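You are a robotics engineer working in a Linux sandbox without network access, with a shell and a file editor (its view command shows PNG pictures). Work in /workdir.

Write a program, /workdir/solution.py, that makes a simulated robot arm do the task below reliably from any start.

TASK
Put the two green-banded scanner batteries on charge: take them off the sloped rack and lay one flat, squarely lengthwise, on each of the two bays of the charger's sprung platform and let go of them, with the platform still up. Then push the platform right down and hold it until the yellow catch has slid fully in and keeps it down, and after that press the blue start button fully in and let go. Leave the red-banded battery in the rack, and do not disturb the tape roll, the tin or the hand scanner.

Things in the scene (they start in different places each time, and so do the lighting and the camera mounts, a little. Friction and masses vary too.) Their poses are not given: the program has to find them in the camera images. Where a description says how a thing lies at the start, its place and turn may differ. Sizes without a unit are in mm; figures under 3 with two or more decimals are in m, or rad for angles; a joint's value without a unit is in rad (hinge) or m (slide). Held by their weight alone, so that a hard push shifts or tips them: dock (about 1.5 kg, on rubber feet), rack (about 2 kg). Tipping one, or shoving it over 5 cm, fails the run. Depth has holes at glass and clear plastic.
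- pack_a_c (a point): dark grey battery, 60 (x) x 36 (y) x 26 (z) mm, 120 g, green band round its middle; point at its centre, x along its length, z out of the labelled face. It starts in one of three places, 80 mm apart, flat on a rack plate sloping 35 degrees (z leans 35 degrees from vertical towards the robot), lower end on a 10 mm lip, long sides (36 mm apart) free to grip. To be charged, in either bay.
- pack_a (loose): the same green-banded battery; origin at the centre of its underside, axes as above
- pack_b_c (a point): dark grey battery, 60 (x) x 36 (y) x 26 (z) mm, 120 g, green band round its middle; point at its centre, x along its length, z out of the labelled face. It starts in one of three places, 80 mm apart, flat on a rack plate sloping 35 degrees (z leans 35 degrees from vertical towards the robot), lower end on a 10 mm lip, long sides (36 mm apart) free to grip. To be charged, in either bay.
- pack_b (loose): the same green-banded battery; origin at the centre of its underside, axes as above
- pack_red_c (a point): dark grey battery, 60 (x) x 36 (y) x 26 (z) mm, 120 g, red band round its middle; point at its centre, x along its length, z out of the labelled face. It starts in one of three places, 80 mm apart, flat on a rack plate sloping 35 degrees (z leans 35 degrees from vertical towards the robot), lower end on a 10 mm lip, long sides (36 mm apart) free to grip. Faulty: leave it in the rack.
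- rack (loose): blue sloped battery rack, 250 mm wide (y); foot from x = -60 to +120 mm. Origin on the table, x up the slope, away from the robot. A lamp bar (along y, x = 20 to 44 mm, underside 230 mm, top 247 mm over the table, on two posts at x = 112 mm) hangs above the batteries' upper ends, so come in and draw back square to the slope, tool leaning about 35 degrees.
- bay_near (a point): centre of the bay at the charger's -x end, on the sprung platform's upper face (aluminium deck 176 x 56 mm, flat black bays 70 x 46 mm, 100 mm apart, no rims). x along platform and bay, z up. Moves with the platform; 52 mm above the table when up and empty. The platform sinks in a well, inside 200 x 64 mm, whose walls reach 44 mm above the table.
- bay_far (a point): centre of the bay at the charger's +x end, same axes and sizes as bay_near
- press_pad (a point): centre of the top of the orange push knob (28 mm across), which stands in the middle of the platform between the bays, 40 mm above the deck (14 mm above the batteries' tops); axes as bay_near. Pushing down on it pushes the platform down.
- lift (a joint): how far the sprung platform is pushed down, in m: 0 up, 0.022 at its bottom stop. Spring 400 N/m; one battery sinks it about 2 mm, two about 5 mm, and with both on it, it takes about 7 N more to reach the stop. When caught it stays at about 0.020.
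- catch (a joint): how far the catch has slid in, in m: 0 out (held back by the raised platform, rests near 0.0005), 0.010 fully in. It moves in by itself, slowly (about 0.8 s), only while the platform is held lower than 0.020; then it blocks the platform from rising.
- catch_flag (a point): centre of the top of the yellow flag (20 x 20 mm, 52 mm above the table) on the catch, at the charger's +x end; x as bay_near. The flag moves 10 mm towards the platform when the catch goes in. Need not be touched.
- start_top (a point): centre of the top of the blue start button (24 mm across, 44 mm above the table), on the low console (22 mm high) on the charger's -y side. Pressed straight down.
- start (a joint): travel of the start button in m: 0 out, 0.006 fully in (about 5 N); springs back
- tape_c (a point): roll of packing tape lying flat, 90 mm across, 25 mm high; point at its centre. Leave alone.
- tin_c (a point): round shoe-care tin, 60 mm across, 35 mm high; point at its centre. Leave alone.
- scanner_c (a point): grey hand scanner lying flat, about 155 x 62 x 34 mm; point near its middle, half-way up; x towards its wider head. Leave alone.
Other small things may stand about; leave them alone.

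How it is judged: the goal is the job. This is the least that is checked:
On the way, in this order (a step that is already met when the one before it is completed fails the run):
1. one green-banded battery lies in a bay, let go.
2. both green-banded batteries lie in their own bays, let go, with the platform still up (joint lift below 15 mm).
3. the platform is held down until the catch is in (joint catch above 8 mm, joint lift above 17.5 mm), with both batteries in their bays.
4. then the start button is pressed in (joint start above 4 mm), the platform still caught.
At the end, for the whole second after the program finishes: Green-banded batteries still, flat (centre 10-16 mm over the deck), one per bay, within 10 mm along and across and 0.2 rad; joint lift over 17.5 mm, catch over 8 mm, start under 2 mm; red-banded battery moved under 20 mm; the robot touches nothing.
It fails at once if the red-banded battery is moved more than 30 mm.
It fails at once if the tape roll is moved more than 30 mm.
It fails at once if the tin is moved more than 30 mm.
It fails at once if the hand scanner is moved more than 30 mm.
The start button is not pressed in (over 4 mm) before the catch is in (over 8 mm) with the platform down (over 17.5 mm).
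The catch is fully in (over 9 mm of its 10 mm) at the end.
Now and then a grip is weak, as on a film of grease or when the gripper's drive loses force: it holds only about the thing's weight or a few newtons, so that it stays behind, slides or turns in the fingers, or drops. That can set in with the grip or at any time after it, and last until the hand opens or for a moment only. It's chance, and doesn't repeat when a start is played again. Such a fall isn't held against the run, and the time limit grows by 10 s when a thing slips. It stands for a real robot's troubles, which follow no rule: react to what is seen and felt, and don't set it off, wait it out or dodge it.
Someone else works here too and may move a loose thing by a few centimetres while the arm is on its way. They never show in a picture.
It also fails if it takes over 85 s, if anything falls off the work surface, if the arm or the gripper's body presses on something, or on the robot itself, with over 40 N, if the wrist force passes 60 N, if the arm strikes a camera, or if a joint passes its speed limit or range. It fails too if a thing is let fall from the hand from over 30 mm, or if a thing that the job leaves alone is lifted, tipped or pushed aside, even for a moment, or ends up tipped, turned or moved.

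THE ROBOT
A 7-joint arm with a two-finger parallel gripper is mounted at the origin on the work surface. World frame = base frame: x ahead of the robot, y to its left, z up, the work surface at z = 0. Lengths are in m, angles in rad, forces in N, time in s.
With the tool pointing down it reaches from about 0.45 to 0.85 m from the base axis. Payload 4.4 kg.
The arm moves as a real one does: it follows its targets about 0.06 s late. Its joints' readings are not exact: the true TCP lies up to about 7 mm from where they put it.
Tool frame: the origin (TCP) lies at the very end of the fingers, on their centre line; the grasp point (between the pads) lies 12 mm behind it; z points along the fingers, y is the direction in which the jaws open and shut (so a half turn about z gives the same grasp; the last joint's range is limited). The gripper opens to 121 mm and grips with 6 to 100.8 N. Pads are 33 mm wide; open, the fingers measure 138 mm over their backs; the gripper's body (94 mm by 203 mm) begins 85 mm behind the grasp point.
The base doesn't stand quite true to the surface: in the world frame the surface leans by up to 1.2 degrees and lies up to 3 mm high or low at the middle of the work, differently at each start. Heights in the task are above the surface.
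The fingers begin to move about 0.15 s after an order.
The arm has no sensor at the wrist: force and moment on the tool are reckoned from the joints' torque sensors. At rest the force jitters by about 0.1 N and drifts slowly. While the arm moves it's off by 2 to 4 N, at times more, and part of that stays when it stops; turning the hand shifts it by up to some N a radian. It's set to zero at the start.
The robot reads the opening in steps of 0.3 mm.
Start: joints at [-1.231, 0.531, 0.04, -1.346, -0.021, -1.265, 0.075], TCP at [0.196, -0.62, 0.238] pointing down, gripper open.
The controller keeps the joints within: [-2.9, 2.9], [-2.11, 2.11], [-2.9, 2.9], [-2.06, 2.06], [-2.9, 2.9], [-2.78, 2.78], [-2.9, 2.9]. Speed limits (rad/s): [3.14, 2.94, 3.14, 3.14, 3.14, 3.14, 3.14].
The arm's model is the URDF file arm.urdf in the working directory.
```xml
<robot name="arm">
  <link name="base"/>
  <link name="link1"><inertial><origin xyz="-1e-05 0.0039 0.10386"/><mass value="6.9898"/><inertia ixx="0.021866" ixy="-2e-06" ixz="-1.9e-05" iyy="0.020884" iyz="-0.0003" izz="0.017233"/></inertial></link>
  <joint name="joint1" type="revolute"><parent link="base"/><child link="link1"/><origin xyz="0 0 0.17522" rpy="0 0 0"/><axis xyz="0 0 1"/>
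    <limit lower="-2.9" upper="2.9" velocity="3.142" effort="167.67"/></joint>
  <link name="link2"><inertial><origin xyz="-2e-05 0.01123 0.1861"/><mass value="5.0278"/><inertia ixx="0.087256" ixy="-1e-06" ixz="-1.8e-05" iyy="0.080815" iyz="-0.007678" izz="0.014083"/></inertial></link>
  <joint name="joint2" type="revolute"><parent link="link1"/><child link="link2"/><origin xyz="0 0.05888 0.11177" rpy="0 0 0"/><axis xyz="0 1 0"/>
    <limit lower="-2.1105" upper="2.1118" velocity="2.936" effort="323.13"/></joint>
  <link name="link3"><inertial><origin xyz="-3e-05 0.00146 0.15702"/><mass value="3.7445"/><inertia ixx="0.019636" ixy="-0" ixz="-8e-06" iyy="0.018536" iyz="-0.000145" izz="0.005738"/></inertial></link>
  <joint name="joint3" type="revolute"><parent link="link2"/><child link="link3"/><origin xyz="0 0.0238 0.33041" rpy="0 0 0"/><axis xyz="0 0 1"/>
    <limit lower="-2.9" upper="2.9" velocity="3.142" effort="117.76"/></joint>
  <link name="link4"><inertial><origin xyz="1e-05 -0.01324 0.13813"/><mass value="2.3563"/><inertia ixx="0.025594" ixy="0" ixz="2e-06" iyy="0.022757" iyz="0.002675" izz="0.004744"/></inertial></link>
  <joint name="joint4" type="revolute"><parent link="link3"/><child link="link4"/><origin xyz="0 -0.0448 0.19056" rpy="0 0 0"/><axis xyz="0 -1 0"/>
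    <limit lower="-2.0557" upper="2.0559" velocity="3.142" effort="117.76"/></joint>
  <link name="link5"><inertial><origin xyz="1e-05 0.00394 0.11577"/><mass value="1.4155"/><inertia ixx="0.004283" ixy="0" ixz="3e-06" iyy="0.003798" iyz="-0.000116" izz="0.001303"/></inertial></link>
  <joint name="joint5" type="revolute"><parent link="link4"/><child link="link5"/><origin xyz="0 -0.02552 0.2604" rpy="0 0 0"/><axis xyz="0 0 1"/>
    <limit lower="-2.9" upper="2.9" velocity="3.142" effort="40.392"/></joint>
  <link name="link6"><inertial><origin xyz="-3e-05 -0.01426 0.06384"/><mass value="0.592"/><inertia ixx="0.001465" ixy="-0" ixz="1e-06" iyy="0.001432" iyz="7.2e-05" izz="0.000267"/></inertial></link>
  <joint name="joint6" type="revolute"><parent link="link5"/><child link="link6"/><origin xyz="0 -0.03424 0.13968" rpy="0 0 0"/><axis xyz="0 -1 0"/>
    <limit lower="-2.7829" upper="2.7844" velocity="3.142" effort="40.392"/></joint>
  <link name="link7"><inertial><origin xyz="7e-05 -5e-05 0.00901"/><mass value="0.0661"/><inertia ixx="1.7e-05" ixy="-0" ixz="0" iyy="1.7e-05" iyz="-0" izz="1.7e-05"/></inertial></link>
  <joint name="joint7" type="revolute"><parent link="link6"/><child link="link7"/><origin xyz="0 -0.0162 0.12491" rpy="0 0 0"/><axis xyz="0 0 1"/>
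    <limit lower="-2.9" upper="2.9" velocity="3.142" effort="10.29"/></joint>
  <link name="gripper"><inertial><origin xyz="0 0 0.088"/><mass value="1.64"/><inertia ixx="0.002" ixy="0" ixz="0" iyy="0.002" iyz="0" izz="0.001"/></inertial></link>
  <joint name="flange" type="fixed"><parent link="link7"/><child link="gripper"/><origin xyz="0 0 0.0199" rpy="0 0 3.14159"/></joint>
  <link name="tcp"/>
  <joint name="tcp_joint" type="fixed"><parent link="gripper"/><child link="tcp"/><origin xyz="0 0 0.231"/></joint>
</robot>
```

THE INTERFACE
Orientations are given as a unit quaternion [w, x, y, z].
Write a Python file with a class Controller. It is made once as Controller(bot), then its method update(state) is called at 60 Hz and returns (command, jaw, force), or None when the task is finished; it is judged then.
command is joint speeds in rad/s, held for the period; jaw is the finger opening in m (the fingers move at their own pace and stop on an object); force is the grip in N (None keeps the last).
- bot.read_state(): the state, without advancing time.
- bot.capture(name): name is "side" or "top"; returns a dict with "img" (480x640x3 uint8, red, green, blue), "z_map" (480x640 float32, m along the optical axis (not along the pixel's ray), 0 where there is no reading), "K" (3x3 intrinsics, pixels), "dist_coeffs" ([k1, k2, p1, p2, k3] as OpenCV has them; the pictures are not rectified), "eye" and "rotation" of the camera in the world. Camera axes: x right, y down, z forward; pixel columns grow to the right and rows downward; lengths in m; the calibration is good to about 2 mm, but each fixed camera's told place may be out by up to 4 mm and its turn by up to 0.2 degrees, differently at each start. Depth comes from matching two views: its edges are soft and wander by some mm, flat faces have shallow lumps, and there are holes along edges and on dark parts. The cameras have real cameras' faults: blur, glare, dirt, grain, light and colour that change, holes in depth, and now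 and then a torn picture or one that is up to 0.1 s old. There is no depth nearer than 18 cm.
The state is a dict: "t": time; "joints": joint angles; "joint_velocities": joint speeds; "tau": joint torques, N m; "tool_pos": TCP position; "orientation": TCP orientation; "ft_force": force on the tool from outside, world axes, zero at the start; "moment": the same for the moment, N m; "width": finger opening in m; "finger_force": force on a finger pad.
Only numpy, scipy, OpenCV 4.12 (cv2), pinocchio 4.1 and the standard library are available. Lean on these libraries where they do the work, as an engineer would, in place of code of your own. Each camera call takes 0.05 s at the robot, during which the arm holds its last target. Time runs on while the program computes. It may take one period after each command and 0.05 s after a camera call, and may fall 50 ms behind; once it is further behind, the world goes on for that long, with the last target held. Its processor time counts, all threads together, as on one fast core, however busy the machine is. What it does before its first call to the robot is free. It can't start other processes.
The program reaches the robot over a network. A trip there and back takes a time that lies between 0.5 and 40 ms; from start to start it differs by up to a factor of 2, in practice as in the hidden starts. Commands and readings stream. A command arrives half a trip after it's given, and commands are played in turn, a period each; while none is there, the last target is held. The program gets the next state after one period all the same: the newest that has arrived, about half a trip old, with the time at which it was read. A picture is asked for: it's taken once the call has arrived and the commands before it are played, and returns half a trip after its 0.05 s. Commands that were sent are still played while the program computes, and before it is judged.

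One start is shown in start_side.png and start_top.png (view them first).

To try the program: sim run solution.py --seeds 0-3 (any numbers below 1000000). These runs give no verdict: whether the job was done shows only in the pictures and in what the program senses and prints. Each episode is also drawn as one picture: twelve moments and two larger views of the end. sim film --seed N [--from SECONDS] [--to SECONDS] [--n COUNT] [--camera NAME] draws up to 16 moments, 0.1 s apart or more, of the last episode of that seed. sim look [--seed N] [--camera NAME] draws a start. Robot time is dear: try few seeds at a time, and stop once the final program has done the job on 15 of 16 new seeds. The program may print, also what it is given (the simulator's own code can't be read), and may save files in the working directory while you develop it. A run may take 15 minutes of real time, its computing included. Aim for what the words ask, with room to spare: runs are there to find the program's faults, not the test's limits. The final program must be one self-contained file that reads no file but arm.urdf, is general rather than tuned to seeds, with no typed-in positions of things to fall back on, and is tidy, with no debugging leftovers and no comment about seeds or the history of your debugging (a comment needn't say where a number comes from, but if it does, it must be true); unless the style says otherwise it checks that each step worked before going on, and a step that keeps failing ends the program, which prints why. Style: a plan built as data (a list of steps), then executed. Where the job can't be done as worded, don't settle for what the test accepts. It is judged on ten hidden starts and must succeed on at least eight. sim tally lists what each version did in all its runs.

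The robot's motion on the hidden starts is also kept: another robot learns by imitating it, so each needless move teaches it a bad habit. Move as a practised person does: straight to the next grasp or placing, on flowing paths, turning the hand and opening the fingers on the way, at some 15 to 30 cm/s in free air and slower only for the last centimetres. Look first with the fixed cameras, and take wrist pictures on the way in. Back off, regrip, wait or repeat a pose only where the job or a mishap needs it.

View /workdir/start_side.png

View /workdir/start_top.png

```bash
cd /workdir; ls -la; sim --help; cat arm.urdf | head -5; nproc; python3 -c "import sys,scipy,cv2,pinocchio;print(sys.version)"; python3 -c "import matplotlib"
```

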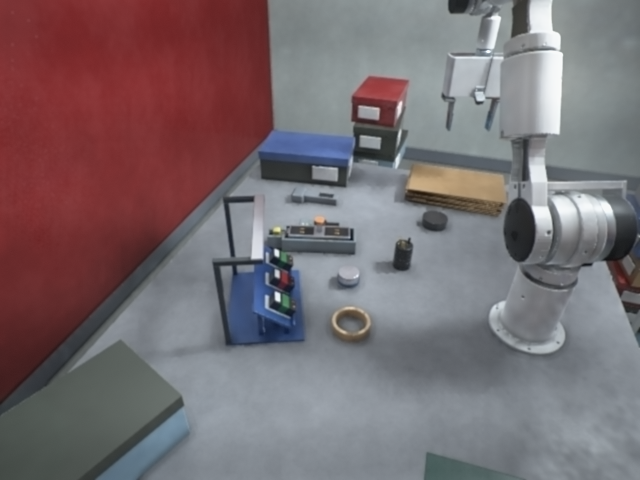

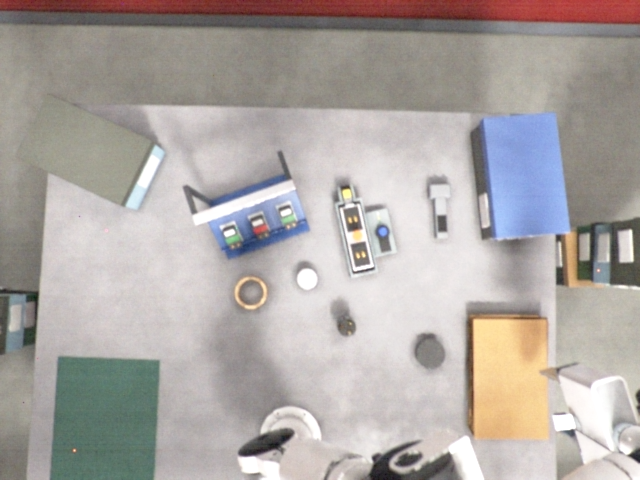

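```text
total 700
drwxr-xr-x  3 agent agent   4096 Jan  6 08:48 .
drwxr-xr-x 23 root  root    4096 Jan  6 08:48 ..
-rw-r--r--  1 agent agent   3484 Jan  1  1970 arm.urdf
drwxr-xr-x  2 agent agent   4096 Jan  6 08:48 pics
-rw-r--r--  1 agent agent 296300 Jan  1  1970 start_side.png
-rw-r--r--  1 agent agent 401012 Jan  1  1970 start_top.png
usage: sim [-h] {run,look,film,tally} ...

positional arguments:
  {run,look,film,tally}

options:
  -h, --help            show this help message and exit
<robot name="arm">
  <link name="base"/>
  <link name="link1"><inertial><origin xyz="-1e-05 0.0039 0.10386"/><mass value="6.9898"/><inertia ixx="0.021866" ixy="-2e-06" ixz="-1.9e-05" iyy="0.020884" iyz="-0.0003" izz="0.017233"/></inertial></link>
  <joint name="joint1" type="revolute"><parent link="base"/><child link="link1"/><origin xyz="0 0 0.17522" rpy="0 0 0"/><axis xyz="0 0 1"/>
    <limit lower="-2.9" upper="2.9" velocity="3.142" effort="167.67"/></joint>
4
3.13.15 (main, Aug  5 2026, 12:25:43) [GCC 15.3.0]
Traceback (most recent call last):
  File "<string>", line 1, in <module>
    import matplotlib
ModuleNotFoundError: No module named 'matplotlib'
```

```bash
cd /workdir; for c in run look film tally; do sim $c --help; done; ls pics
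mkdir -p dev data
cat > dev/grab.py <<'E'
import numpy as np, pickle, time, os
class Controller:
    def __init__(s, bot):
        s.bot=bot
    def update(s, st):
        out={'st':st}
        for n in ('top','side'):
            out[n]=[s.bot.capture(n) for _ in range(3)]
        print(st, s.bot.read_state()['t'])
        print({k:v for k,v in out['top'][0].items() if k not in('img','z_map')})
        print({k:v for k,v in out['side'][0].items() if k not in('img','z_map')})
        i=0
        while True:
            try:
                f=open(f'/workdir/data/g{i}.pkl','xb');break
            except FileExistsError: i+=1
        pickle.dump(out,f);f.close();print('saved',i)
        return None
E
time sim run dev/grab.py --seeds 0-1
```

```text
usage: sim run [-h] [--seeds SEEDS] [--film] program

positional arguments:
  program

options:
  -h, --help     show this help message and exit
  --seeds SEEDS
  --film
usage: sim look [-h] [--seed SEED] [--camera CAMERA]

options:
  -h, --help       show this help message and exit
  --seed SEED
  --camera CAMERA
usage: sim film [-h] [--seed SEED] [--from START] [--to STOP] [--n N]
                [--camera CAMERA]

options:
  -h, --help       show this help message and exit
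  --seed SEED
  --from START
  --to STOP
  --n N
  --camera CAMERA
usage: sim tally [-h] [program]

positional arguments:
  program

options:
  -h, --help  show this help message and exit
seed 0: ran (1.68 s)
  peaks (forces smoothed over 0.04 s; joint_speed as a share of its limit): {'wrist_N': 0.03, 'joint_speed': 0.0}
  printed:
    {'t': 0.0, 'joints': array([-1.23070422,  0.53120407,  0.04038594, -1.3464813 , -0.02127124,
           -1.26503803,  0.07541932]), 'joint_velocities': array([-1.67118556e-03, -6.96197463e-04, -1.27479799e-03,  4.07787431e-05,
            5.65112339e-04,  2.36891733e-03,  9.46795313e-05]), 'tau': array([-2.38552082e-01, -4.91090981e+01, -2.13269162e+00,  1.67740914e+01,
           -1.04478708e+00, -3.54458081e-03,  2.25406120e-02]), 'tool_pos': array([ 0.19567662, -0.61949031,  0.23821138]), 'orientation': array([-2.61195796e-04,  8.06587629e-01, -5.91114426e-01, -2.54561419e-04]), 'ft_force': array([0., 0., 0.]), 'moment': array([-0.00157278, -0.00101733, -0.00236571]), 'finger_force': 0.0, 'width': 0.121233} 0.375
    {'K': array([[435.06,   0.  , 317.55],
           [  0.  , 434.46, 239.66],
           [  0.  ,   0.  ,   1.  ]]), 'dist_coeffs': array([-0.05533,  0.06123, -0.00026,  0.00124, -0.02078]), 'eye': array([ 0.45060618, -0.08369267,  1.22081091]), 'rotation': array([ 0.03144851, -0.70430464,  0.70874646, -0.02538555])}
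    {'K': array([[438.34666667,   0.        , 319.5       ],
           [  0.        , 438.34666667, 239.5       ],
           [  0.        ,   0.        ,   1.        ]]), 'dist_coeffs': array([-0.05,  0.06,  0.  ,  0.  ,  0.  ]), 'eye': array([0.27570412, 0.80678853, 0.76643768]), 'rotation': array([ 0.0629264 , -0.13856827,  0.88257941, -0.4448513 ])}
    saved 1
seed 1: ran (1.67 s)
  peaks (forces smoothed over 0.04 s; joint_speed as a share of its limit): {'wrist_N': 0.03, 'joint_speed': 0.0}
  printed:
    {'t': 0.0, 'joints': array([-1.2307184 ,  0.5318819 ,  0.04035752, -1.34649114, -0.02128015,
           -1.26499894,  0.07539471]), 'joint_velocities': array([-1.38451630e-03, -3.03880809e-05,  1.70187113e-03,  1.26068649e-03,
            8.17497560e-04,  1.37008756e-03,  7.05189686e-04]), 'tau': array([ 6.99840772e-01, -4.58586138e+01, -1.77399160e+00,  1.67370101e+01,
           -9.41191156e-01, -2.05851957e-02,  2.24836767e-02]), 'tool_pos': array([ 0.19564108, -0.61947528,  0.23776946]), 'orientation': array([-4.34830045e-04,  8.06584173e-01, -5.91118858e-01, -5.28469112e-04]), 'ft_force': array([0., 0., 0.]), 'moment': array([ 0.0023345 , -0.00534124,  0.00158026]), 'finger_force': 0.0, 'width': 0.121233} 0.3667
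    {'K': array([[435.06,   0.  , 317.55],
           [  0.  , 434.46, 239.66],
           [  0.  ,   0.  ,   1.  ]]), 'dist_coeffs': array([-0.05533,  0.06123, -0.00026,  0.00124, -0.02078]), 'eye': array([ 0.45572323, -0.05892269,  1.24227951]), 'rotation': array([ 0.02573352, -0.6994551 ,  0.7137235 , -0.0264408 ])}
    {'K': array([[438.34666667,   0.        , 319.5       ],
           [  0.        , 438.34666667, 239.5       ],
           [  0.        ,   0.        ,   1.        ]]), 'dist_coeffs': array([-0.05,  0.06,  0.  ,  0.  ,  0.  ]), 'eye': array([0.28770166, 0.83064626, 0.77122881]), 'rotation': array([ 0.06272304, -0.12300511,  0.88532129, -0.4440065 ])}
    saved 0
2 run

real	0m19.757s
user	0m0.061s
sys	0m0.020s
```

```bash
cd /workdir; sed -i '/print(st/d;/print({/d' dev/grab.py; sim run dev/grab.py --seeds 2-13 | grep -E "seed|saved"; ls pics
cat > dev/view.py <<'E'
import pickle,cv2,numpy as np,sys
ims=[]
for i in range(12):
    d=pickle.load(open(f'data/g{i}.pkl','rb'))
    ims.append(d['top'][0]['img'][90:400,130:530,::-1])
cv2.imwrite('pics/tops.png',np.vstack([np.hstack(ims[r*4:r*4+4]) for r in range(3)]))
d=pickle.load(open(f'data/g1.pkl','rb'))
for n,(a,b,c,e) in (('top',(140,300,170,420)),('side',(180,350,190,440))):
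    f=d[n][0]; im=f['img'][a:b,c:e,::-1]; z=f['z_map'][a:b,c:e]
    lo,hi=np.percentile(z[z>0],[1,99]); zz=cv2.applyColorMap(np.clip((z-lo)/(hi-lo)*255,0,255).astype('u1'),cv2.COLORMAP_TURBO); zz[z==0]=0
    cv2.imwrite(f'pics/z_{n}.png',np.vstack([cv2.resize(im,None,fx=5,fy=5,interpolation=cv2.INTER_CUBIC),cv2.resize(zz,None,fx=5,fy=5,interpolation=cv2.INTER_NEAREST)]))
E
python3 dev/view.py
```

View /workdir/pics/tops.png

View /workdir/pics/z_top.png

View /workdir/pics/z_side.png

```text
seed 2: ran (1.66 s)
    saved 3
seed 3: ran (1.66 s)
    saved 2
seed 4: ran (1.67 s)
    saved 5
seed 5: ran (1.66 s)
    saved 4
seed 6: ran (1.67 s)
    saved 7
seed 7: ran (1.66 s)
    saved 6
seed 8: ran (1.68 s)
    saved 8
seed 9: ran (1.66 s)
    saved 9
seed 10: ran (1.65 s)
    saved 10
seed 11: ran (1.66 s)
    saved 11
seed 12: ran (1.66 s)
    saved 12
seed 13: ran (1.69 s)
    saved 13
```

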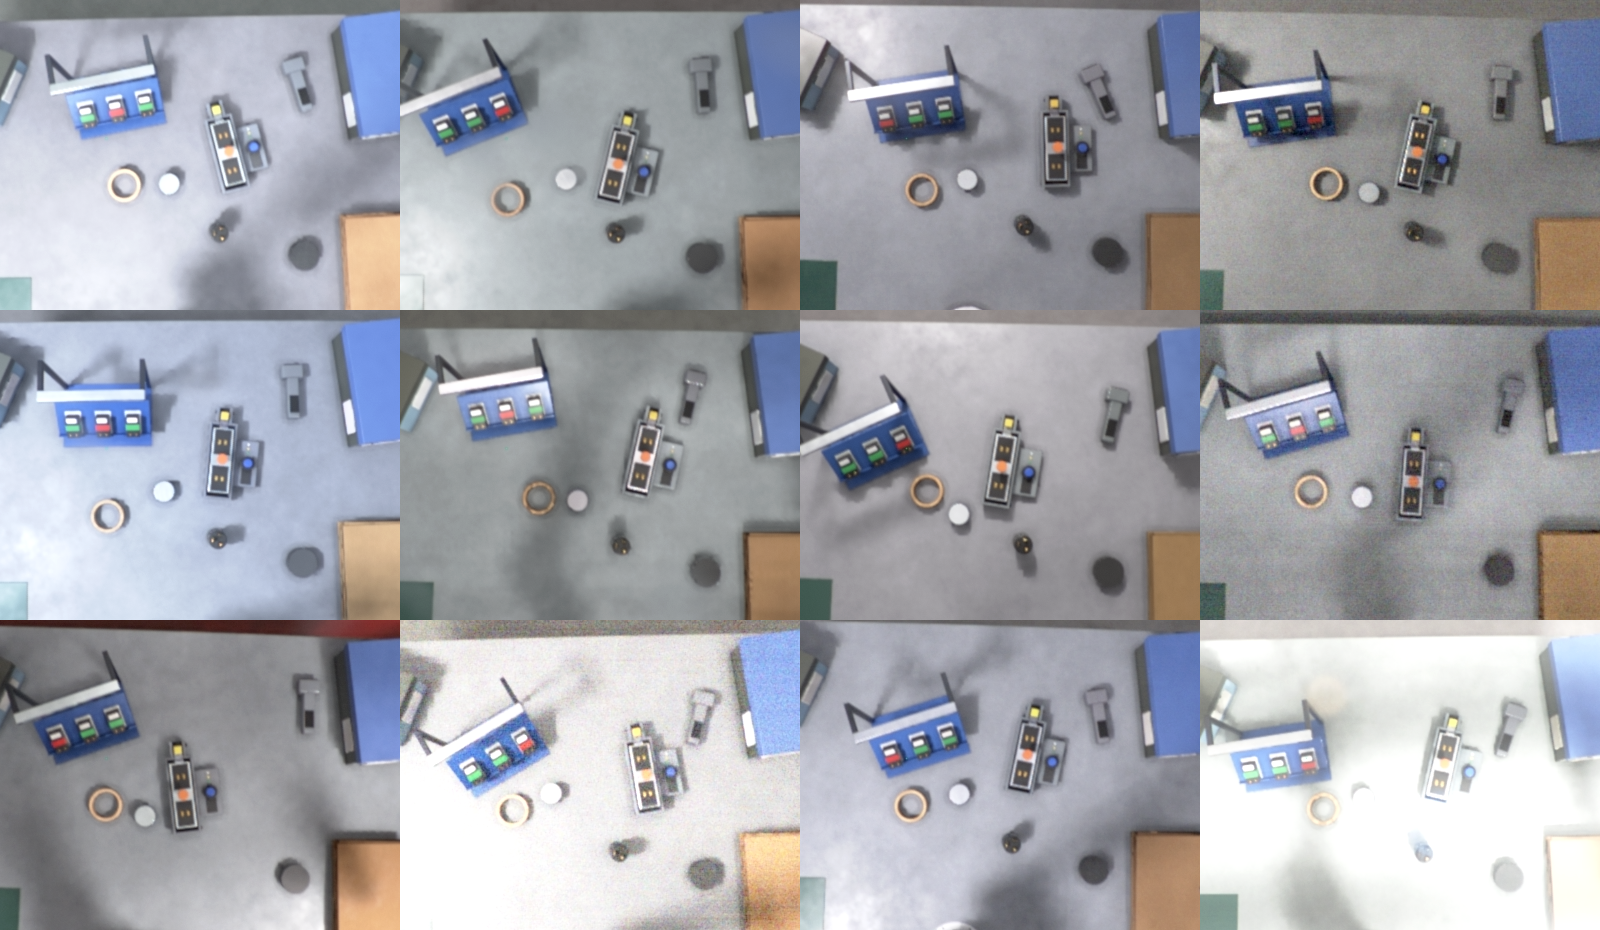

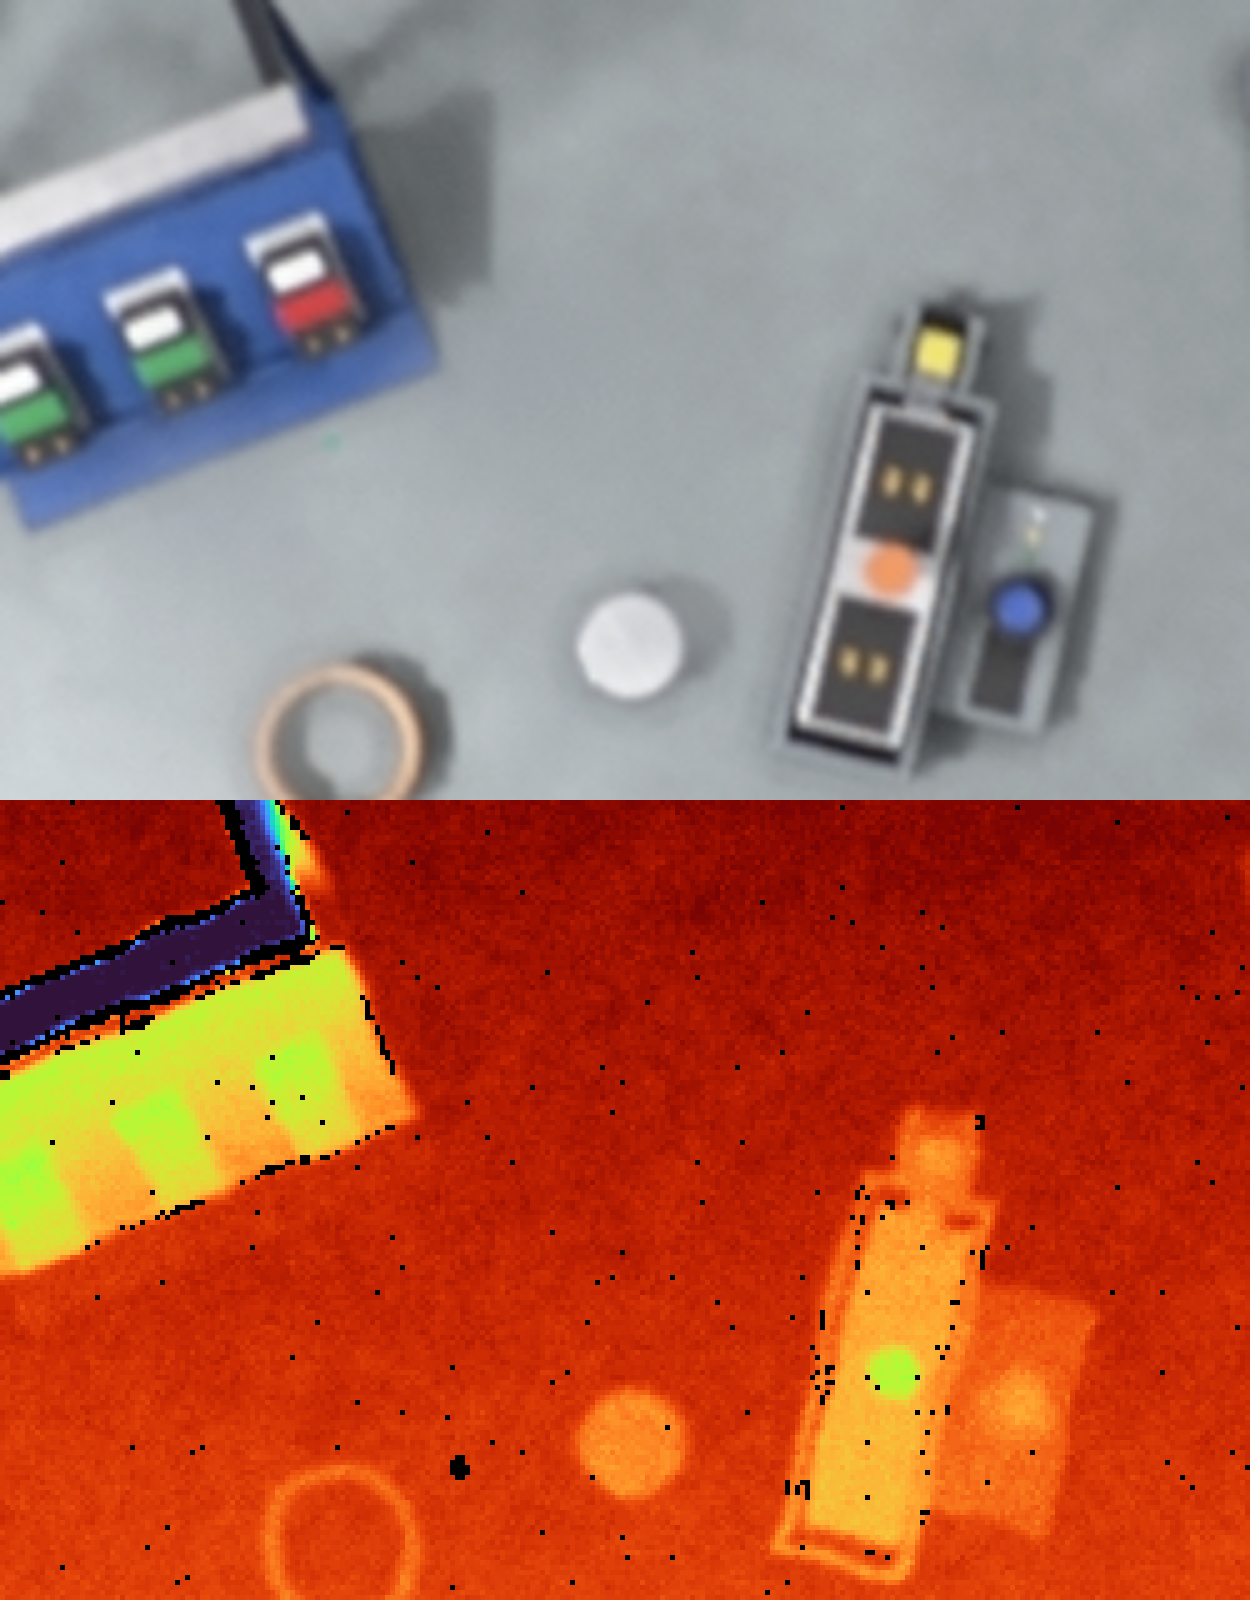

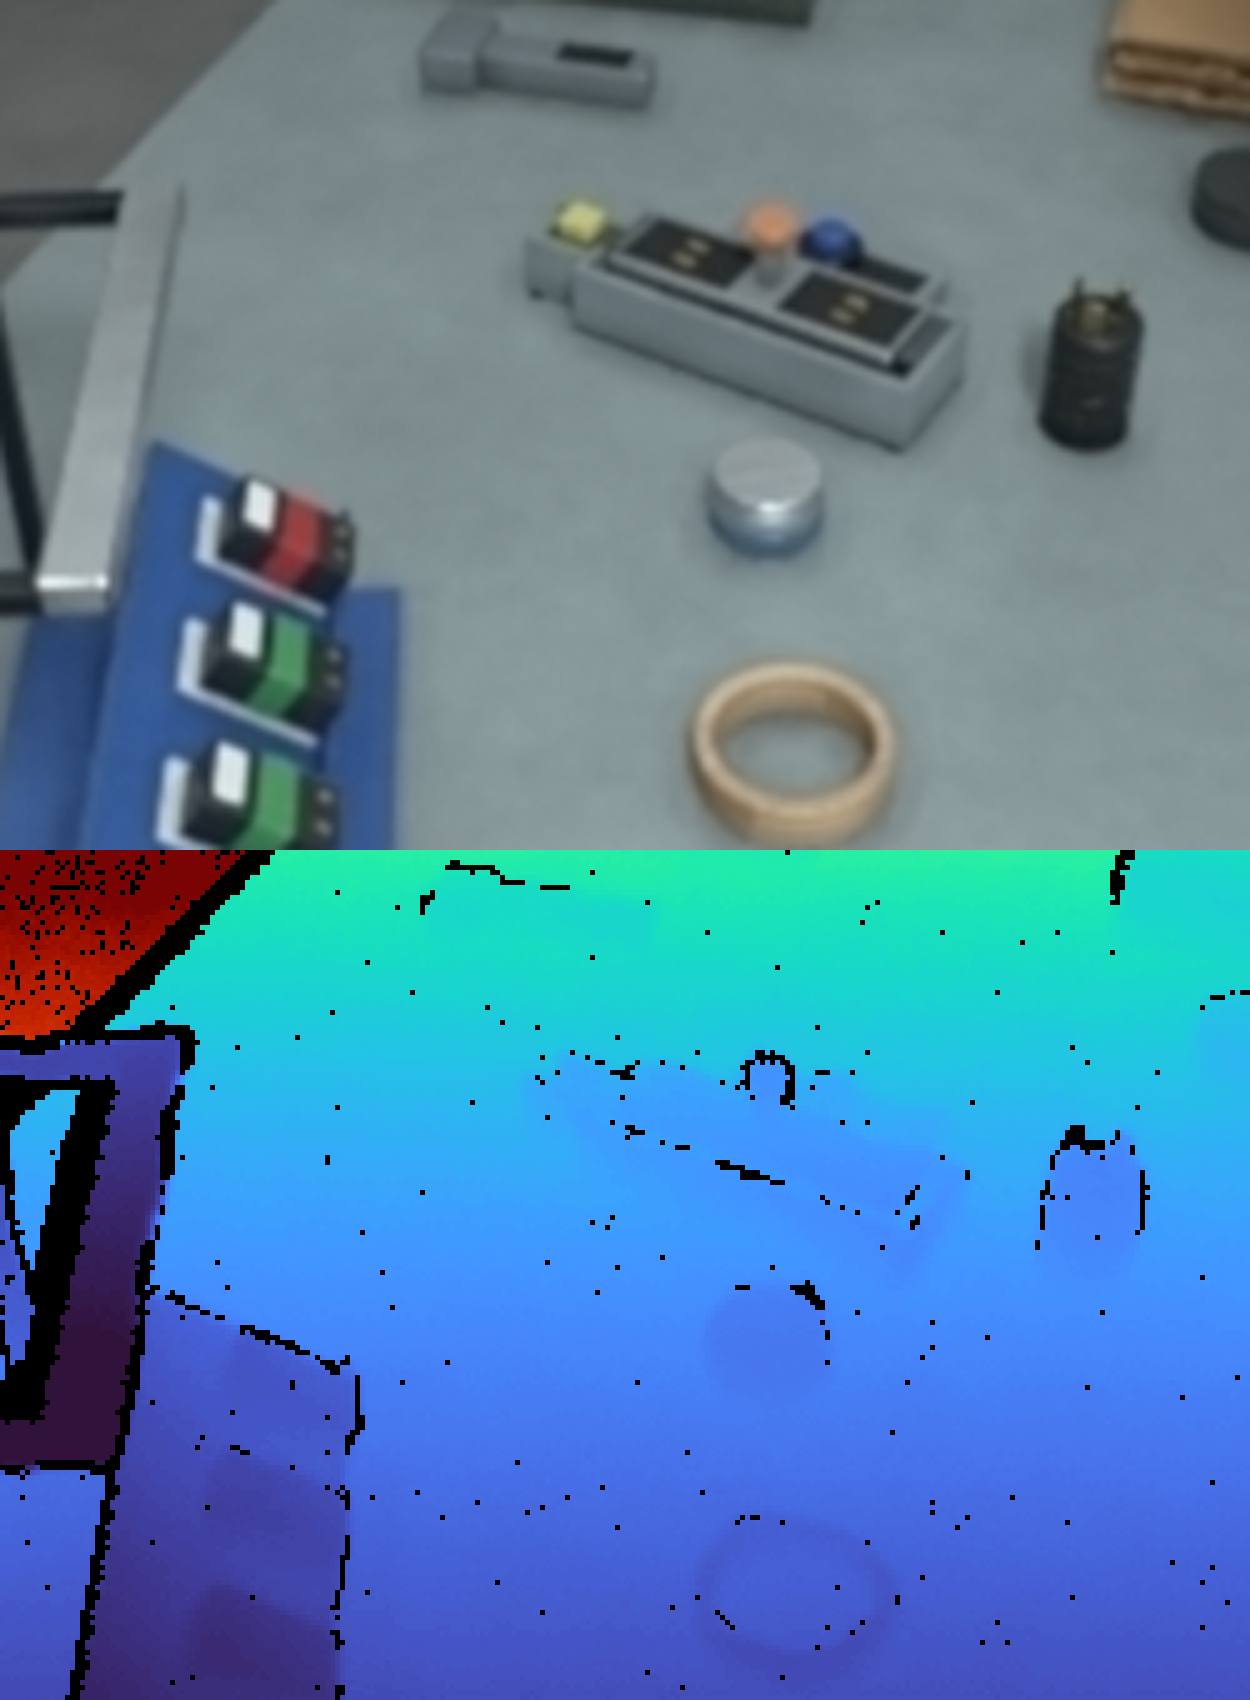

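```bash
cd /workdir; cat > dev/common.py <<'E'
import pickle,cv2,numpy as np
from scipy.spatial.transform import Rotation as Rot
def cloud(f):
    u,v=np.meshgrid(np.arange(640.),np.arange(480.))
    n=cv2.undistortPoints(np.stack([u,v],-1).reshape(-1,1,2),f['K'],f['dist_coeffs']).reshape(480,640,2)
    R=Rot.from_quat(f['rotation'],scalar_first=True).as_matrix()
    rays=np.dstack([n,np.ones((480,640))])@R.T
    return f['eye']+rays*f['z_map'][...,None],rays
def plane(P,z):
    m=(z>0)&(abs(P[...,2])<.025)&(P[...,0]>.3)&(P[...,0]<.85)&(abs(P[...,1])<.4)
    p=P[m];A=np.c_[p[:,:2],np.ones(len(p))];k=np.ones(len(p),bool)
    for t in(.01,.006,.004,.004):
        c=np.linalg.lstsq(A[k],p[k,2],rcond=None)[0];r=p[:,2]-A@c;k=abs(r)<t
    return c,r[k].std()
E
cat > dev/a1.py <<'E'
from common import *
np.set_printoptions(precision=4,suppress=True,linewidth=200)
for i in range(14):
    d=pickle.load(open(f'data/g{i}.pkl','rb'))
    print('==',i)
    for n in('top','side'):
        f=d[n][0];P,rays=cloud(f);c,s=plane(P,f['z_map']);h=P[...,2]-P[...,:2]@c[:2]-c[2]
        hsv=cv2.cvtColor(cv2.GaussianBlur(f['img'],(3,3),0),cv2.COLOR_RGB2HSV)
        H,S=hsv[...,0].astype(int),hsv[...,1]
        ok=(f['z_map']>0)&(P[...,0]>.4)&(P[...,0]<.9)&(abs(P[...,1])<.45)&(h>.035)&(h<.2)
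        print(n,c[:2],round(c@[.6,0,1],4),round(s,4),end=' ')
        for nm,m in(('g',(H>45)&(H<85)&(S>60)),('r',((H<4)|(H>165))&(S>70)),('o',(H>4)&(H<22)&(S>60)&(h>.08)),('y',(H>22)&(H<40)&(S>60)),('b',(H>100)&(H<125)&(S>100)&(P[...,1]<-.05)&(P[...,1]>-.35))):
            k,l,st,ce=cv2.connectedComponentsWithStats((m&ok).astype('u1'))
            for j in range(1,k):
                if st[j,4]>15: print(nm,st[j,4],np.round(1000*np.r_[P[l==j].mean(0)[:2],np.median(h[l==j])]).astype(int),end=' ')
        print()
E
PYTHONPATH=dev python3 dev/a1.py
```

```text
Traceback (most recent call last):
  File "/workdir/dev/a1.py", line 1, in <module>
    from common import *
  File "/workdir/dev/common.py", line 1, in <module>
    import pickle,cv2,numpy as np
ModuleNotFoundError: No module named 'cv2'
```

```bash
cd /workdir; echo $PYTHONPATH; python3 dev/a1.py
```

```text
== 0
top [-0.0176  0.0031] -0.0082 0.0021 g 89 [661  49  88] g 81 [633 206  89] r 87 [647 128  87] o 60 [ 538 -170   89] y 52 [ 658 -142   50] b 70 [ 552 -245   40] 
side [-0.017  -0.0019] -0.0033 0.0018 g 116 [665  47  84] g 192 [635 208  87] r 143 [649 129  85] o 31 [ 536 -177   90] y 29 [ 657 -148   47] 
== 1
top [-0.0009  0.0123] 0.0026 0.0021 g 103 [617 223  86] g 113 [588 297  87] r 121 [646 148  88] o 66 [ 504 -154   91] y 73 [ 624 -182   48] b 74 [ 487 -226   42] 
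side [-0.003   0.0127] -0.001 0.0018 g 210 [611 231  83] g 256 [581 306  86] r 169 [641 155  82] o 38 [ 502 -153   88] y 46 [ 619 -180   46] b 43 [ 480 -221   39] 
== 2
top [0.0203 0.0041] 0.0069 0.0021 g 101 [613  68  87] g 94 [599 147  87] r 101 [586 225  86] o 61 [ 533 -229   90] b 75 [ 535 -307   41] 
side [0.0212 0.0022] 0.0024 0.0018 g 471 [608 124  83] r 229 [586 240  86] o 28 [ 534 -232   89] y 61 [ 654 -220   46] 
== 3
top [0.0061 0.0141] 0.003 0.0021 g 100 [609 202  87] g 108 [598 279  86] r 126 [621 123  85] o 57 [ 538 -152   89] y 52 [ 661 -178   46] b 72 [ 525 -223   41] 
side [0.0078 0.0149] -0.0009 0.0019 g 184 [611 214  85] g 207 [599 295  87] r 148 [623 136  86] o 35 [ 540 -146   90] y 25 [ 660 -168   48] b 46 [ 524 -213   40] 
== 4
top [-0.0006  0.0187] -0.0015 0.0021 g 77 [620 234  87] g 98 [618  73  88] r 94 [619 152  88] o 54 [ 530 -162   91] y 56 [ 656 -175   48] b 65 [ 523 -234   39] 
side [0.0015 0.0185] 0.0005 0.0018 g 159 [622  81  83] g 189 [621 242  85] r 166 [621 164  86] o 34 [ 534 -158   89] y 33 [ 654 -169   47] b 18 [ 520 -230   38] 
== 5
top [-0.0136 -0.0041] -0.0032 0.0021 g 35 [682  91  87] g 57 [653 247  90] r 87 [667 168  88] o 56 [ 556 -209   91] y 45 [ 679 -236   46] b 63 [ 541 -282   40] 
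side [-0.0113 -0.0013] -0.0013 0.0018 g 152 [684  99  84] g 200 [655 254  84] r 149 [669 174  86] o 36 [ 559 -206   90] y 19 [ 686 -229   42] y 19 [794 446 115] 
== 6
top [0.0102 0.015 ] 0.0016 0.0021 g 123 [538 244  88] g 128 [504 316  87] r 118 [573 174  88] o 60 [521 -87  90] y 82 [ 644 -104   47] b 69 [ 508 -163   41] 
side [0.0095 0.0164] 0.0046 0.0018 g 217 [539 257  85] g 255 [504 328  84] r 136 [572 188  85] o 45 [523 -81  89] y 27 [643 -96  48] b 36 [ 508 -152   42] 
== 7
top [-0.014  -0.0004] 0.002 0.0021 g 55 [645  89  87] g 51 [600 242  88] r 84 [622 164  88] o 85 [ 490 -142   92] y 59 [ 614 -150   48] b 56 [ 484 -218   42] 
side [-0.0127  0.0029] 0.0041 0.0018 g 169 [647  98  84] g 200 [602 253  86] r 160 [623 176  88] o 38 [ 491 -136   89] y 44 [ 616 -147   46] b 36 [ 478 -203   40] 
== 8
top [-0.0077 -0.0016] -0.0022 0.0021 g 98 [658 117  86] g 107 [631 191  86] r 136 [603 265  86] o 56 [476 -67  90] y 70 [595 -51  46] b 65 [ 485 -142   43] 
side [-0.0085 -0.0029] -0.0011 0.0018 g 132 [656 119  87] g 144 [628 192  86] r 126 [599 270  87] o 30 [472 -70  89] y 29 [594 -47  49] 
== 9
top [-0.0132 -0.0074] -0.0039 0.0021 g 104 [581 167  88] g 105 [541 237  85] r 99 [620  97  86] o 54 [ 532 -222   90] y 51 [ 654 -207   46] b 36 [ 543 -294   43] 
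side [-0.0149 -0.0034] -0.0079 0.0018 g 167 [574 180  85] g 194 [533 249  85] r 133 [614 110  82] o 28 [ 530 -214   87] y 23 [ 650 -197   50] 
== 10
top [-0.0146  0.0099] 0.0024 0.0021 g 93 [596  26  86] g 91 [570 101  86] r 109 [544 177  86] o 55 [ 561 -182   89] y 81 [ 686 -204   46] b 81 [ 550 -256   40] 
side [-0.0164  0.0101] -0.0017 0.0019 g 140 [594  42  83] g 159 [568 117  86] r 132 [542 191  86] o 41 [ 562 -176   89] y 39 [ 684 -197   46] b 21 [ 546 -247   40] 
== 11
top [ 0.0042 -0.0064] -0.0004 0.0021 g 40 [540 241  90] r 63 [552 163  86] y 53 [ 677 -234   46] 
side [ 0.0075 -0.0049] -0.0016 0.0019 g 167 [550 246  85] g 137 [538 329  87] r 112 [560 170  86] o 38 [ 564 -203   87] y 23 [ 681 -225   48] b 32 [ 542 -272   40] 
== 12
top [ 0.0133 -0.0074] -0.0013 0.0021 g 110 [631 104  88] g 105 [621 183  87] r 128 [643  25  87] o 60 [ 475 -110   91] y 73 [ 600 -130   48] b 59 [ 463 -185   42] 
side [ 0.0135 -0.011 ] 0.0051 0.0019 g 182 [633 112  84] g 194 [622 190  83] r 67 [644  38  84] 
== 13
top [-0.0096  0.0051] 0.0038 0.0021 g 103 [617 286  85] g 98 [615 206  86] r 118 [613 126  88] o 67 [ 585 -105   89] y 66 [ 706 -118   50] b 66 [ 575 -178   41] 
side [-0.0131  0.0068] -0.0021 0.0019 g 191 [614 214  84] g 233 [616 294  87] r 166 [613 133  85] o 37 [ 580 -107   89] y 26 [ 704 -119   47] b 57 [ 571 -174   40]
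```

```bash
cd /workdir; cat > dev/ik.py <<'E'
import numpy as np,pinocchio as pin
from scipy.optimize import least_squares
from scipy.spatial.transform import Rotation as Rot
np.set_printoptions(precision=2,suppress=True,linewidth=200)
m=pin.buildModelFromUrdf('arm.urdf');d=m.createData();fid=m.getFrameId('tcp')
def fk(q):
    pin.framesForwardKinematics(m,d,q);return d.oMf[fid].copy()
def Rt(yaw,lean): return Rot.from_euler('ZY',[yaw,-lean]).as_matrix()@np.diag([1,-1,-1])
q0=np.array([0,0.531,0.04,-1.346,-0.021,-1.265,0.075])
print(fk(q0))
lim=m.upperPositionLimit-0.03
def ik(p,R,q,w=1e-3):
    def r(x):
        T=fk(x);return np.r_[T.translation-p,.3*pin.log3(T.rotation@R.T),w*(x-q)]
    s=least_squares(r,q,bounds=(-lim,lim));return s.x,np.linalg.norm(s.fun[:6])
rng=np.random.default_rng(0)
for nm,p,yaw in(('r1',(.596,.026,.088),.33),('r2',(.544,.177,.088),.33),('r3',(.504,.316,.088),.45),('r4',(.618,.073,.088),0),('r5',(.66,.117,.088),.35)):
  for lean in (35,30,25,20,15):
    for back in (-.018,.05):
        n=-Rt(yaw,np.radians(35))[:,2]
        R=Rt(yaw,np.radians(lean));P=np.array(p)+back*n
        q,e=ik(P,R,q0)
        s=f'{nm} {lean} {back} {q} {e*1e3:.1f}'
        if e>1e-3:
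            best=min((ik(P,R,np.clip(q0+rng.normal(size=7)*[.5,.2,1,.1,1,.2,.5],-lim+.01,lim-.01),1e-4) for _ in range(12)),key=lambda a:a[1]+1e-4*np.linalg.norm(a[0]-q0));s+=f' | {best[0]} {best[1]*1e3:.1f}'
        print(s)
for p in((.425,-.07,.056),(.425,-.10,.056),(.476,-.067,.07),(.46,-.185,.038)):
    for lean in(0,-5,-10,-15): 
        q,e=ik(np.array(p),Rt(0,np.radians(lean)),q0);print(p,lean,q,round(e*1e3,1))
E
python3 dev/ik.py
```

```text
  R =
    0.999416   -0.0341711 -2.48156e-06
  -0.0341711    -0.999416  0.000226244
-1.02111e-05 -0.000226027           -1
  p =   0.649501 -0.0223003   0.238535

r1 35 -0.018 [ 0.35  0.67 -0.67 -2.03  1.71 -0.63 -1.94] 0.1
r1 35 0.05 [ 0.62  0.87 -1.22 -2.03  1.71 -1.05 -1.81] 0.3
r1 30 -0.018 [ 0.09  0.51 -0.19 -2.03  1.18 -0.3  -1.47] 0.1
r1 30 0.05 [ 0.31  0.44 -0.5  -2.03  1.11 -0.47 -1.39] 0.1
r1 25 -0.018 [ 0.03  0.48 -0.01 -2.03  0.56 -0.26 -0.83] 0.0
r1 25 0.05 [ 0.17  0.37 -0.23 -2.03  0.62 -0.4  -0.89] 0.0
r1 20 -0.018 [-0.05  0.46  0.14 -2.02  0.1  -0.32 -0.35] 0.0
r1 20 0.05 [ 0.03  0.35 -0.   -2.02  0.24 -0.45 -0.5 ] 0.0
r1 15 -0.018 [-0.02  0.49  0.12 -1.95  0.01 -0.45 -0.26] 0.0
r1 15 0.05 [-0.03  0.36  0.1  -1.98  0.07 -0.55 -0.32] 0.0
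r2 35 -0.018 [ 1.05  1.15 -1.35 -2.03  1.89 -1.07 -1.48] 12.9 | [ 1.05  1.16 -1.35 -2.03  1.89 -1.08 -1.48] 12.9
r2 35 0.05 [ 1.11  0.98 -1.39 -2.03  1.67 -0.99 -1.37] 23.3 | [ 1.11  0.99 -1.39 -2.03  1.68 -1.   -1.37] 23.3
r2 30 -0.018 [ 0.85  0.68 -0.77 -2.03  1.56 -0.45 -1.42] 0.1
r2 30 0.05 [ 1.12  0.98 -1.38 -2.03  1.63 -0.99 -1.34] 2.9 | [ 1.12  1.   -1.4  -2.03  1.64 -1.02 -1.35] 2.9
r2 25 -0.018 [ 0.65  0.53 -0.39 -2.03  0.82 -0.25 -0.73] 0.1
r2 25 0.05 [ 0.91  0.49 -0.71 -2.03  0.87 -0.41 -0.75] 0.1
r2 20 -0.018 [ 0.55  0.5  -0.21 -2.02  0.28 -0.29 -0.2 ] 0.0
r2 20 0.05 [ 0.73  0.4  -0.42 -2.03  0.38 -0.42 -0.29] 0.0
r2 15 -0.018 [ 0.39  0.47 -0.   -2.01 -0.03 -0.4   0.09] 0.0
r2 15 0.05 [ 0.48  0.35 -0.11 -2.03  0.05 -0.51  0.02] 0.0
r3 35 -0.018 [ 1.27  0.9  -1.05 -2.03  1.87 -0.62 -1.44] 0.1
r3 35 0.05 [ 1.43  1.01 -1.37 -2.03  1.71 -0.87 -1.21] 8.8 | [ 1.43  1.01 -1.38 -2.03  1.71 -0.88 -1.21] 8.8
r3 30 -0.018 [ 0.95  0.57 -0.42 -2.03  1.05 -0.14 -0.81] 0.1
r3 30 0.05 [ 1.26  0.56 -0.8  -2.03  1.1  -0.33 -0.79] 0.1
r3 25 -0.018 [ 0.9   0.54 -0.31 -2.03  0.36 -0.18 -0.12] 0.0
r3 25 0.05 [ 1.11  0.46 -0.54 -2.03  0.49 -0.31 -0.22] 0.0
r3 20 -0.018 [ 0.77  0.51 -0.13 -2.01 -0.03 -0.28  0.24] 0.0
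r3 20 0.05 [ 0.9   0.39 -0.27 -2.03  0.08 -0.39  0.15] 0.0
r3 15 -0.018 [ 0.68  0.51 -0.03 -1.95 -0.09 -0.43  0.28] 0.0
r3 15 0.05 [ 0.64  0.35  0.04 -2.02 -0.15 -0.52  0.34] 0.0
r4 35 -0.018 [ 0.66  0.72 -0.73 -1.98  1.77 -0.34 -1.46] 0.1
r4 35 0.05 [ 0.79  0.59 -0.81 -2.03  1.44 -0.3  -1.13] 0.1
r4 30 -0.018 [ 0.45  0.57 -0.29 -2.03  0.5  -0.07 -0.24] 0.0
r4 30 0.05 [ 0.67  0.49 -0.54 -2.03  0.65 -0.21 -0.36] 0.0
r4 25 -0.018 [ 0.4   0.55 -0.22 -2.    0.11 -0.18  0.13] 0.0
r4 25 0.05 [ 0.52  0.43 -0.34 -2.03  0.15 -0.28  0.1 ] 0.0
r4 20 -0.018 [ 0.34  0.55 -0.16 -1.93  0.04 -0.32  0.18] 0.0
r4 20 0.05 [ 0.37  0.41 -0.17 -1.99 -0.03 -0.41  0.25] 0.0
r4 15 -0.018 [ 0.28  0.56 -0.1  -1.85  0.01 -0.47  0.19] 0.0
r4 15 0.05 [ 0.29  0.42 -0.09 -1.91 -0.03 -0.55  0.24] 0.0
r5 35 -0.018 [-0.02  0.52  0.22 -2.03  0.79 -0.01 -1.  ] 0.1
r5 35 0.05 [ 0.15  0.41 -0.05 -2.03  0.95 -0.19 -1.13] 0.1
r5 30 -0.018 [ 0.07  0.52  0.16 -2.03  0.01 -0.08 -0.17] 0.0
r5 30 0.05 [ 0.13  0.4   0.06 -2.03  0.32 -0.21 -0.47] 0.0
r5 25 -0.018 [ 0.11  0.54  0.12 -1.94  0.   -0.24 -0.15] 0.0
r5 25 0.05 [ 0.09  0.4   0.13 -1.99  0.04 -0.33 -0.19] 0.0
r5 20 -0.018 [ 0.14  0.56  0.1  -1.85 -0.02 -0.39 -0.12] 0.0
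r5 20 0.05 [ 0.12  0.43  0.11 -1.9   0.01 -0.47 -0.15] 0.0
r5 15 -0.018 [ 0.15  0.59  0.1  -1.76 -0.04 -0.54 -0.09] 0.0
r5 15 0.05 [ 0.13  0.46  0.1  -1.81 -0.02 -0.61 -0.12] 0.0
(0.425, -0.07, 0.056) 0 [ 0.28  0.55 -0.48 -2.03  0.41 -0.66 -0.47] 0.0
(0.425, -0.07, 0.056) -5 [ 0.06  0.49 -0.17 -2.03  0.11 -0.72 -0.18] 0.0
(0.425, -0.07, 0.056) -10 [-0.03  0.51 -0.04 -1.98  0.01 -0.83 -0.08] 0.0
(0.425, -0.07, 0.056) -15 [-0.04  0.56 -0.03 -1.9  -0.   -0.94 -0.06] 0.0
(0.425, -0.1, 0.056) 0 [ 0.16  0.53 -0.42 -2.03  0.35 -0.65 -0.48] 0.0
(0.425, -0.1, 0.056) -5 [-0.05  0.49 -0.12 -2.03  0.06 -0.72 -0.2 ] 0.0
(0.425, -0.1, 0.056) -10 [-0.09  0.52 -0.05 -1.97 -0.   -0.83 -0.13] 0.0
(0.425, -0.1, 0.056) -15 [-0.09  0.57 -0.04 -1.89 -0.02 -0.94 -0.11] 0.0
(0.476, -0.067, 0.07) 0 [-0.03  0.46 -0.04 -2.    0.03 -0.69 -0.09] 0.0
(0.476, -0.067, 0.07) -5 [-0.03  0.5  -0.03 -1.92  0.01 -0.81 -0.07] 0.0
(0.476, -0.067, 0.07) -10 [-0.04  0.55 -0.02 -1.84  0.   -0.93 -0.06] 0.0
(0.476, -0.067, 0.07) -15 [-0.05  0.6  -0.01 -1.76 -0.01 -1.04 -0.04] 0.0
(0.46, -0.185, 0.038) 0 [-0.29  0.53 -0.02 -1.99  0.02 -0.63 -0.33] 0.0
(0.46, -0.185, 0.038) -5 [-0.26  0.57 -0.03 -1.91 -0.01 -0.75 -0.28] 0.0
(0.46, -0.185, 0.038) -10 [-0.25  0.62 -0.03 -1.83 -0.04 -0.86 -0.25] 0.0
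(0.46, -0.185, 0.038) -15 [-0.24  0.66 -0.03 -1.76 -0.06 -0.98 -0.22] 0.0
```

```bash
cd /workdir; cat > dev/exp1.py <<'E'
import numpy as np,pinocchio as pin,cv2,pickle,collections
from scipy.spatial.transform import Rotation as Rot
DT=1/60
m=pin.buildModelFromUrdf('arm.urdf');d=m.createData();fid=m.getFrameId('tcp')
LIM=np.array([2.9,2.11,2.9,2.06,2.9,2.78,2.9])-.04
def fk(q):
    pin.framesForwardKinematics(m,d,q);T=d.oMf[fid];return T.translation.copy(),T.rotation.copy()
def Rt(yaw,lean): return Rot.from_euler('ZY',[yaw,-lean]).as_matrix()@np.diag([1,-1,-1])
from scipy.optimize import least_squares
def ik(p,R,q):
    def r(x):
        a,b=fk(x);return np.r_[a-p,.3*pin.log3(b@R.T),2e-3*(x-q),1e-3*x[[2,4]]]
    def j(x):
        J=pin.computeFrameJacobian(m,d,x,fid,pin.LOCAL_WORLD_ALIGNED);return np.vstack([J[:3],.3*J[3:],2e-3*np.eye(7),1e-3*np.eye(7)[[2,4]]])
    return least_squares(r,np.clip(q,-LIM+1e-3,LIM-1e-3),j,bounds=(-LIM,LIM),max_nfev=30).x
def cloud(f):
    u,v=np.meshgrid(np.arange(640.),np.arange(480.))
    n=cv2.undistortPoints(np.stack([u,v],-1).reshape(-1,1,2),f['K'],f['dist_coeffs']).reshape(480,640,2)
    R=Rot.from_quat(f['rotation'],scalar_first=True).as_matrix()
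    rays=np.dstack([n,np.ones((480,640))])@R.T
    return f['eye']+rays*f['z_map'][...,None],rays
class Controller:
    def __init__(s,bot):
        s.bot=bot;s.g=s.run();s.jaw=.07;s.log=[];s.pics=[];s.q=None;s.tag=''
        s.w=np.hanning(26)[1:-1];s.w/=s.w.sum()
    def update(s,st):
        s.st=st
        if s.q is None: s.q=st['joints'].copy();s.raw=s.q.copy();s.buf=collections.deque([s.raw]*24,24)
        try: next(s.g)
        except StopIteration:
            i=0
            while True:
                try: f=open(f'/workdir/data/e{i}.pkl','xb');break
                except FileExistsError: i+=1
            pickle.dump((s.log,s.pics),f);f.close();print('saved',i);return None
        s.buf.append(s.raw);q=s.w@np.array(s.buf);v=(q-s.q)/DT;s.q=q
        s.log.append(dict(st,qc=q,tag=s.tag))
        return v,s.jaw,40.
    def go(s,p,R,v,stop=None):
        q=ik(p,R,s.raw);a=s.raw;n=int(max(np.linalg.norm(fk(a)[0]-p)/v,abs(q-a).max()/1.2)/DT)+1
        for i in range(n):
            s.raw=a+(q-a)*(i+1)/n;yield
            if stop and stop():
                s.raw=s.q;s.buf.extend([s.q]*24);return
    def wait(s,t):
        for _ in range(int(t/DT)): yield
    def snap(s,tag):
        s.tag=tag;s.pics.append((tag,s.st,s.bot.capture('top'),s.bot.capture('side')))
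    def run(s):
        s.snap('start');f=s.pics[0][2];P,_=cloud(f)
        hsv=cv2.cvtColor(cv2.GaussianBlur(f['img'],(3,3),0),cv2.COLOR_RGB2HSV);H,S=hsv[...,0],hsv[...,1];h=P[...,2]
        ok=(f['z_map']>0)&(P[...,0]>.4)&(P[...,0]<.9)&(abs(P[...,1])<.45)&(h>.03)&(h<.2);B={}
        for nm,k in(('g',(H>45)&(H<85)&(S>60)),('o',(H>4)&(H<22)&(S>60)&(h>.08)),('y',(H>22)&(H<40)&(S>60)),('b',(H>100)&(H<125)&(S>100)&(P[...,1]<-.05)&(P[...,1]>-.35))):
            n,l,st,ce=cv2.connectedComponentsWithStats((k&ok).astype('u1'))
            B[nm]=[P[l==j].mean(0) for j in range(1,n) if st[j,4]>25]
        print(B)
        g=sorted(B['g'],key=lambda p:p[1]);e=g[1]-g[0];yaw=np.arctan2(-e[0],e[1]);K=B['o'][0];e=B['y'][0]-K;dy=np.arctan2(e[1],e[0]);ex=np.array([np.cos(dy),np.sin(dy),0]);Z=np.array([0,0,1.])
        n=-Rt(yaw,np.radians(35))[:,2];R=Rt(yaw,np.radians(25));Rd=Rt(dy,np.radians(-10))
        for b,side in zip(g,(1,-1)):
            s.jaw=.07
            if side==1: yield from s.go(b+.08*n+[0,-.15,.04],R,.28)
            yield from s.go(b+.04*n,R,.25);yield from s.wait(.6);s.snap('pre')
            yield from s.go(b-.015*n,R,.08);yield from s.wait(.45);s.tag='close';s.jaw=0;yield from s.wait(.8);s.snap('grip')
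            yield from s.go(b+.06*n,R,.12)
            T=K+side*.053*ex-.04*Z+.011*Z
            yield from s.go(T+.075*Z,Rd,.25);yield from s.go(T+.045*Z,Rd,.15);yield from s.wait(.7);s.snap('hover');yield from s.wait(.1)
            f0=s.st['ft_force'][2]
            yield from s.go(T-.02*Z,Rd,.03,lambda:s.st['ft_force'][2]-f0>5);yield from s.wait(.3);s.snap('down')
            s.jaw=.07;yield from s.wait(.6);yield from s.go(T+.08*Z,Rd,.15)
        s.jaw=0;Rd=Rt(dy,0)
        yield from s.go(K+.04*Z,Rd,.15);yield from s.go(K+.012*Z,Rd,.1);yield from s.wait(.7);s.snap('knob');f0=s.st['ft_force'][2]
        yield from s.go(K-.04*Z,Rd,.025,lambda:s.st['ft_force'][2]-f0>16);yield from s.wait(1.2);s.snap('held')
        yield from s.go(K+.02*Z,Rd,.05);Bt=B['b'][0]
        yield from s.go(Bt+.06*Z,Rd,.15);yield from s.go(Bt+.016*Z,Rd,.1);yield from s.wait(.7);s.snap('button');f0=s.st['ft_force'][2]
        yield from s.go(Bt-.02*Z,Rd,.015,lambda:s.st['ft_force'][2]-f0>14);yield from s.wait(.4);s.snap('pressed')
        yield from s.go(Bt+.08*Z,Rd,.1);yield from s.wait(.5);s.snap('end')
E
time sim run dev/exp1.py --seeds 0-1; ls pics
```

```text
seed 0: stopped at 16.82 s: the force at the wrist passed 60 N (16.82 s)
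  peaks (forces smoothed over 0.04 s; joint_speed as a share of its limit): {'wrist_N': 60.68, 'joint_speed': 0.22}
  printed:
    {'g': [array([0.61724505, 0.22336298, 0.0913959 ]), array([0.58845521, 0.29663811, 0.09432391])], 'o': [array([ 0.50362817, -0.15374203,  0.09047098])], 'y': [array([ 0.62647249, -0.18291957,  0.04507934])], 'b': [array([ 0.48667732, -0.22566432,  0.04206854])]}
seed 1: ran (34.08 s)
  peaks (forces smoothed over 0.04 s; joint_speed as a share of its limit): {'wrist_N': 36.9, 'joint_speed': 0.35}
  printed:
    {'g': [array([0.66101424, 0.04924825, 0.07792732]), array([0.63334263, 0.20631137, 0.07896976])], 'o': [array([ 0.53645562, -0.16924259,  0.08296117])], 'y': [array([ 0.65771584, -0.14269267,  0.04062235])], 'b': [array([ 0.55192503, -0.24411823,  0.03389425])]}
    saved 0
seed 0 drawn, picture: /workdir/pics/film_16_0.png
seed 1 drawn, picture: /workdir/pics/film_16_1.png
2 run
film_16_0.png
film_16_1.png
tops.png
z_side.png
z_top.png

real	1m32.069s
user	0m0.061s
sys	0m0.021s
```

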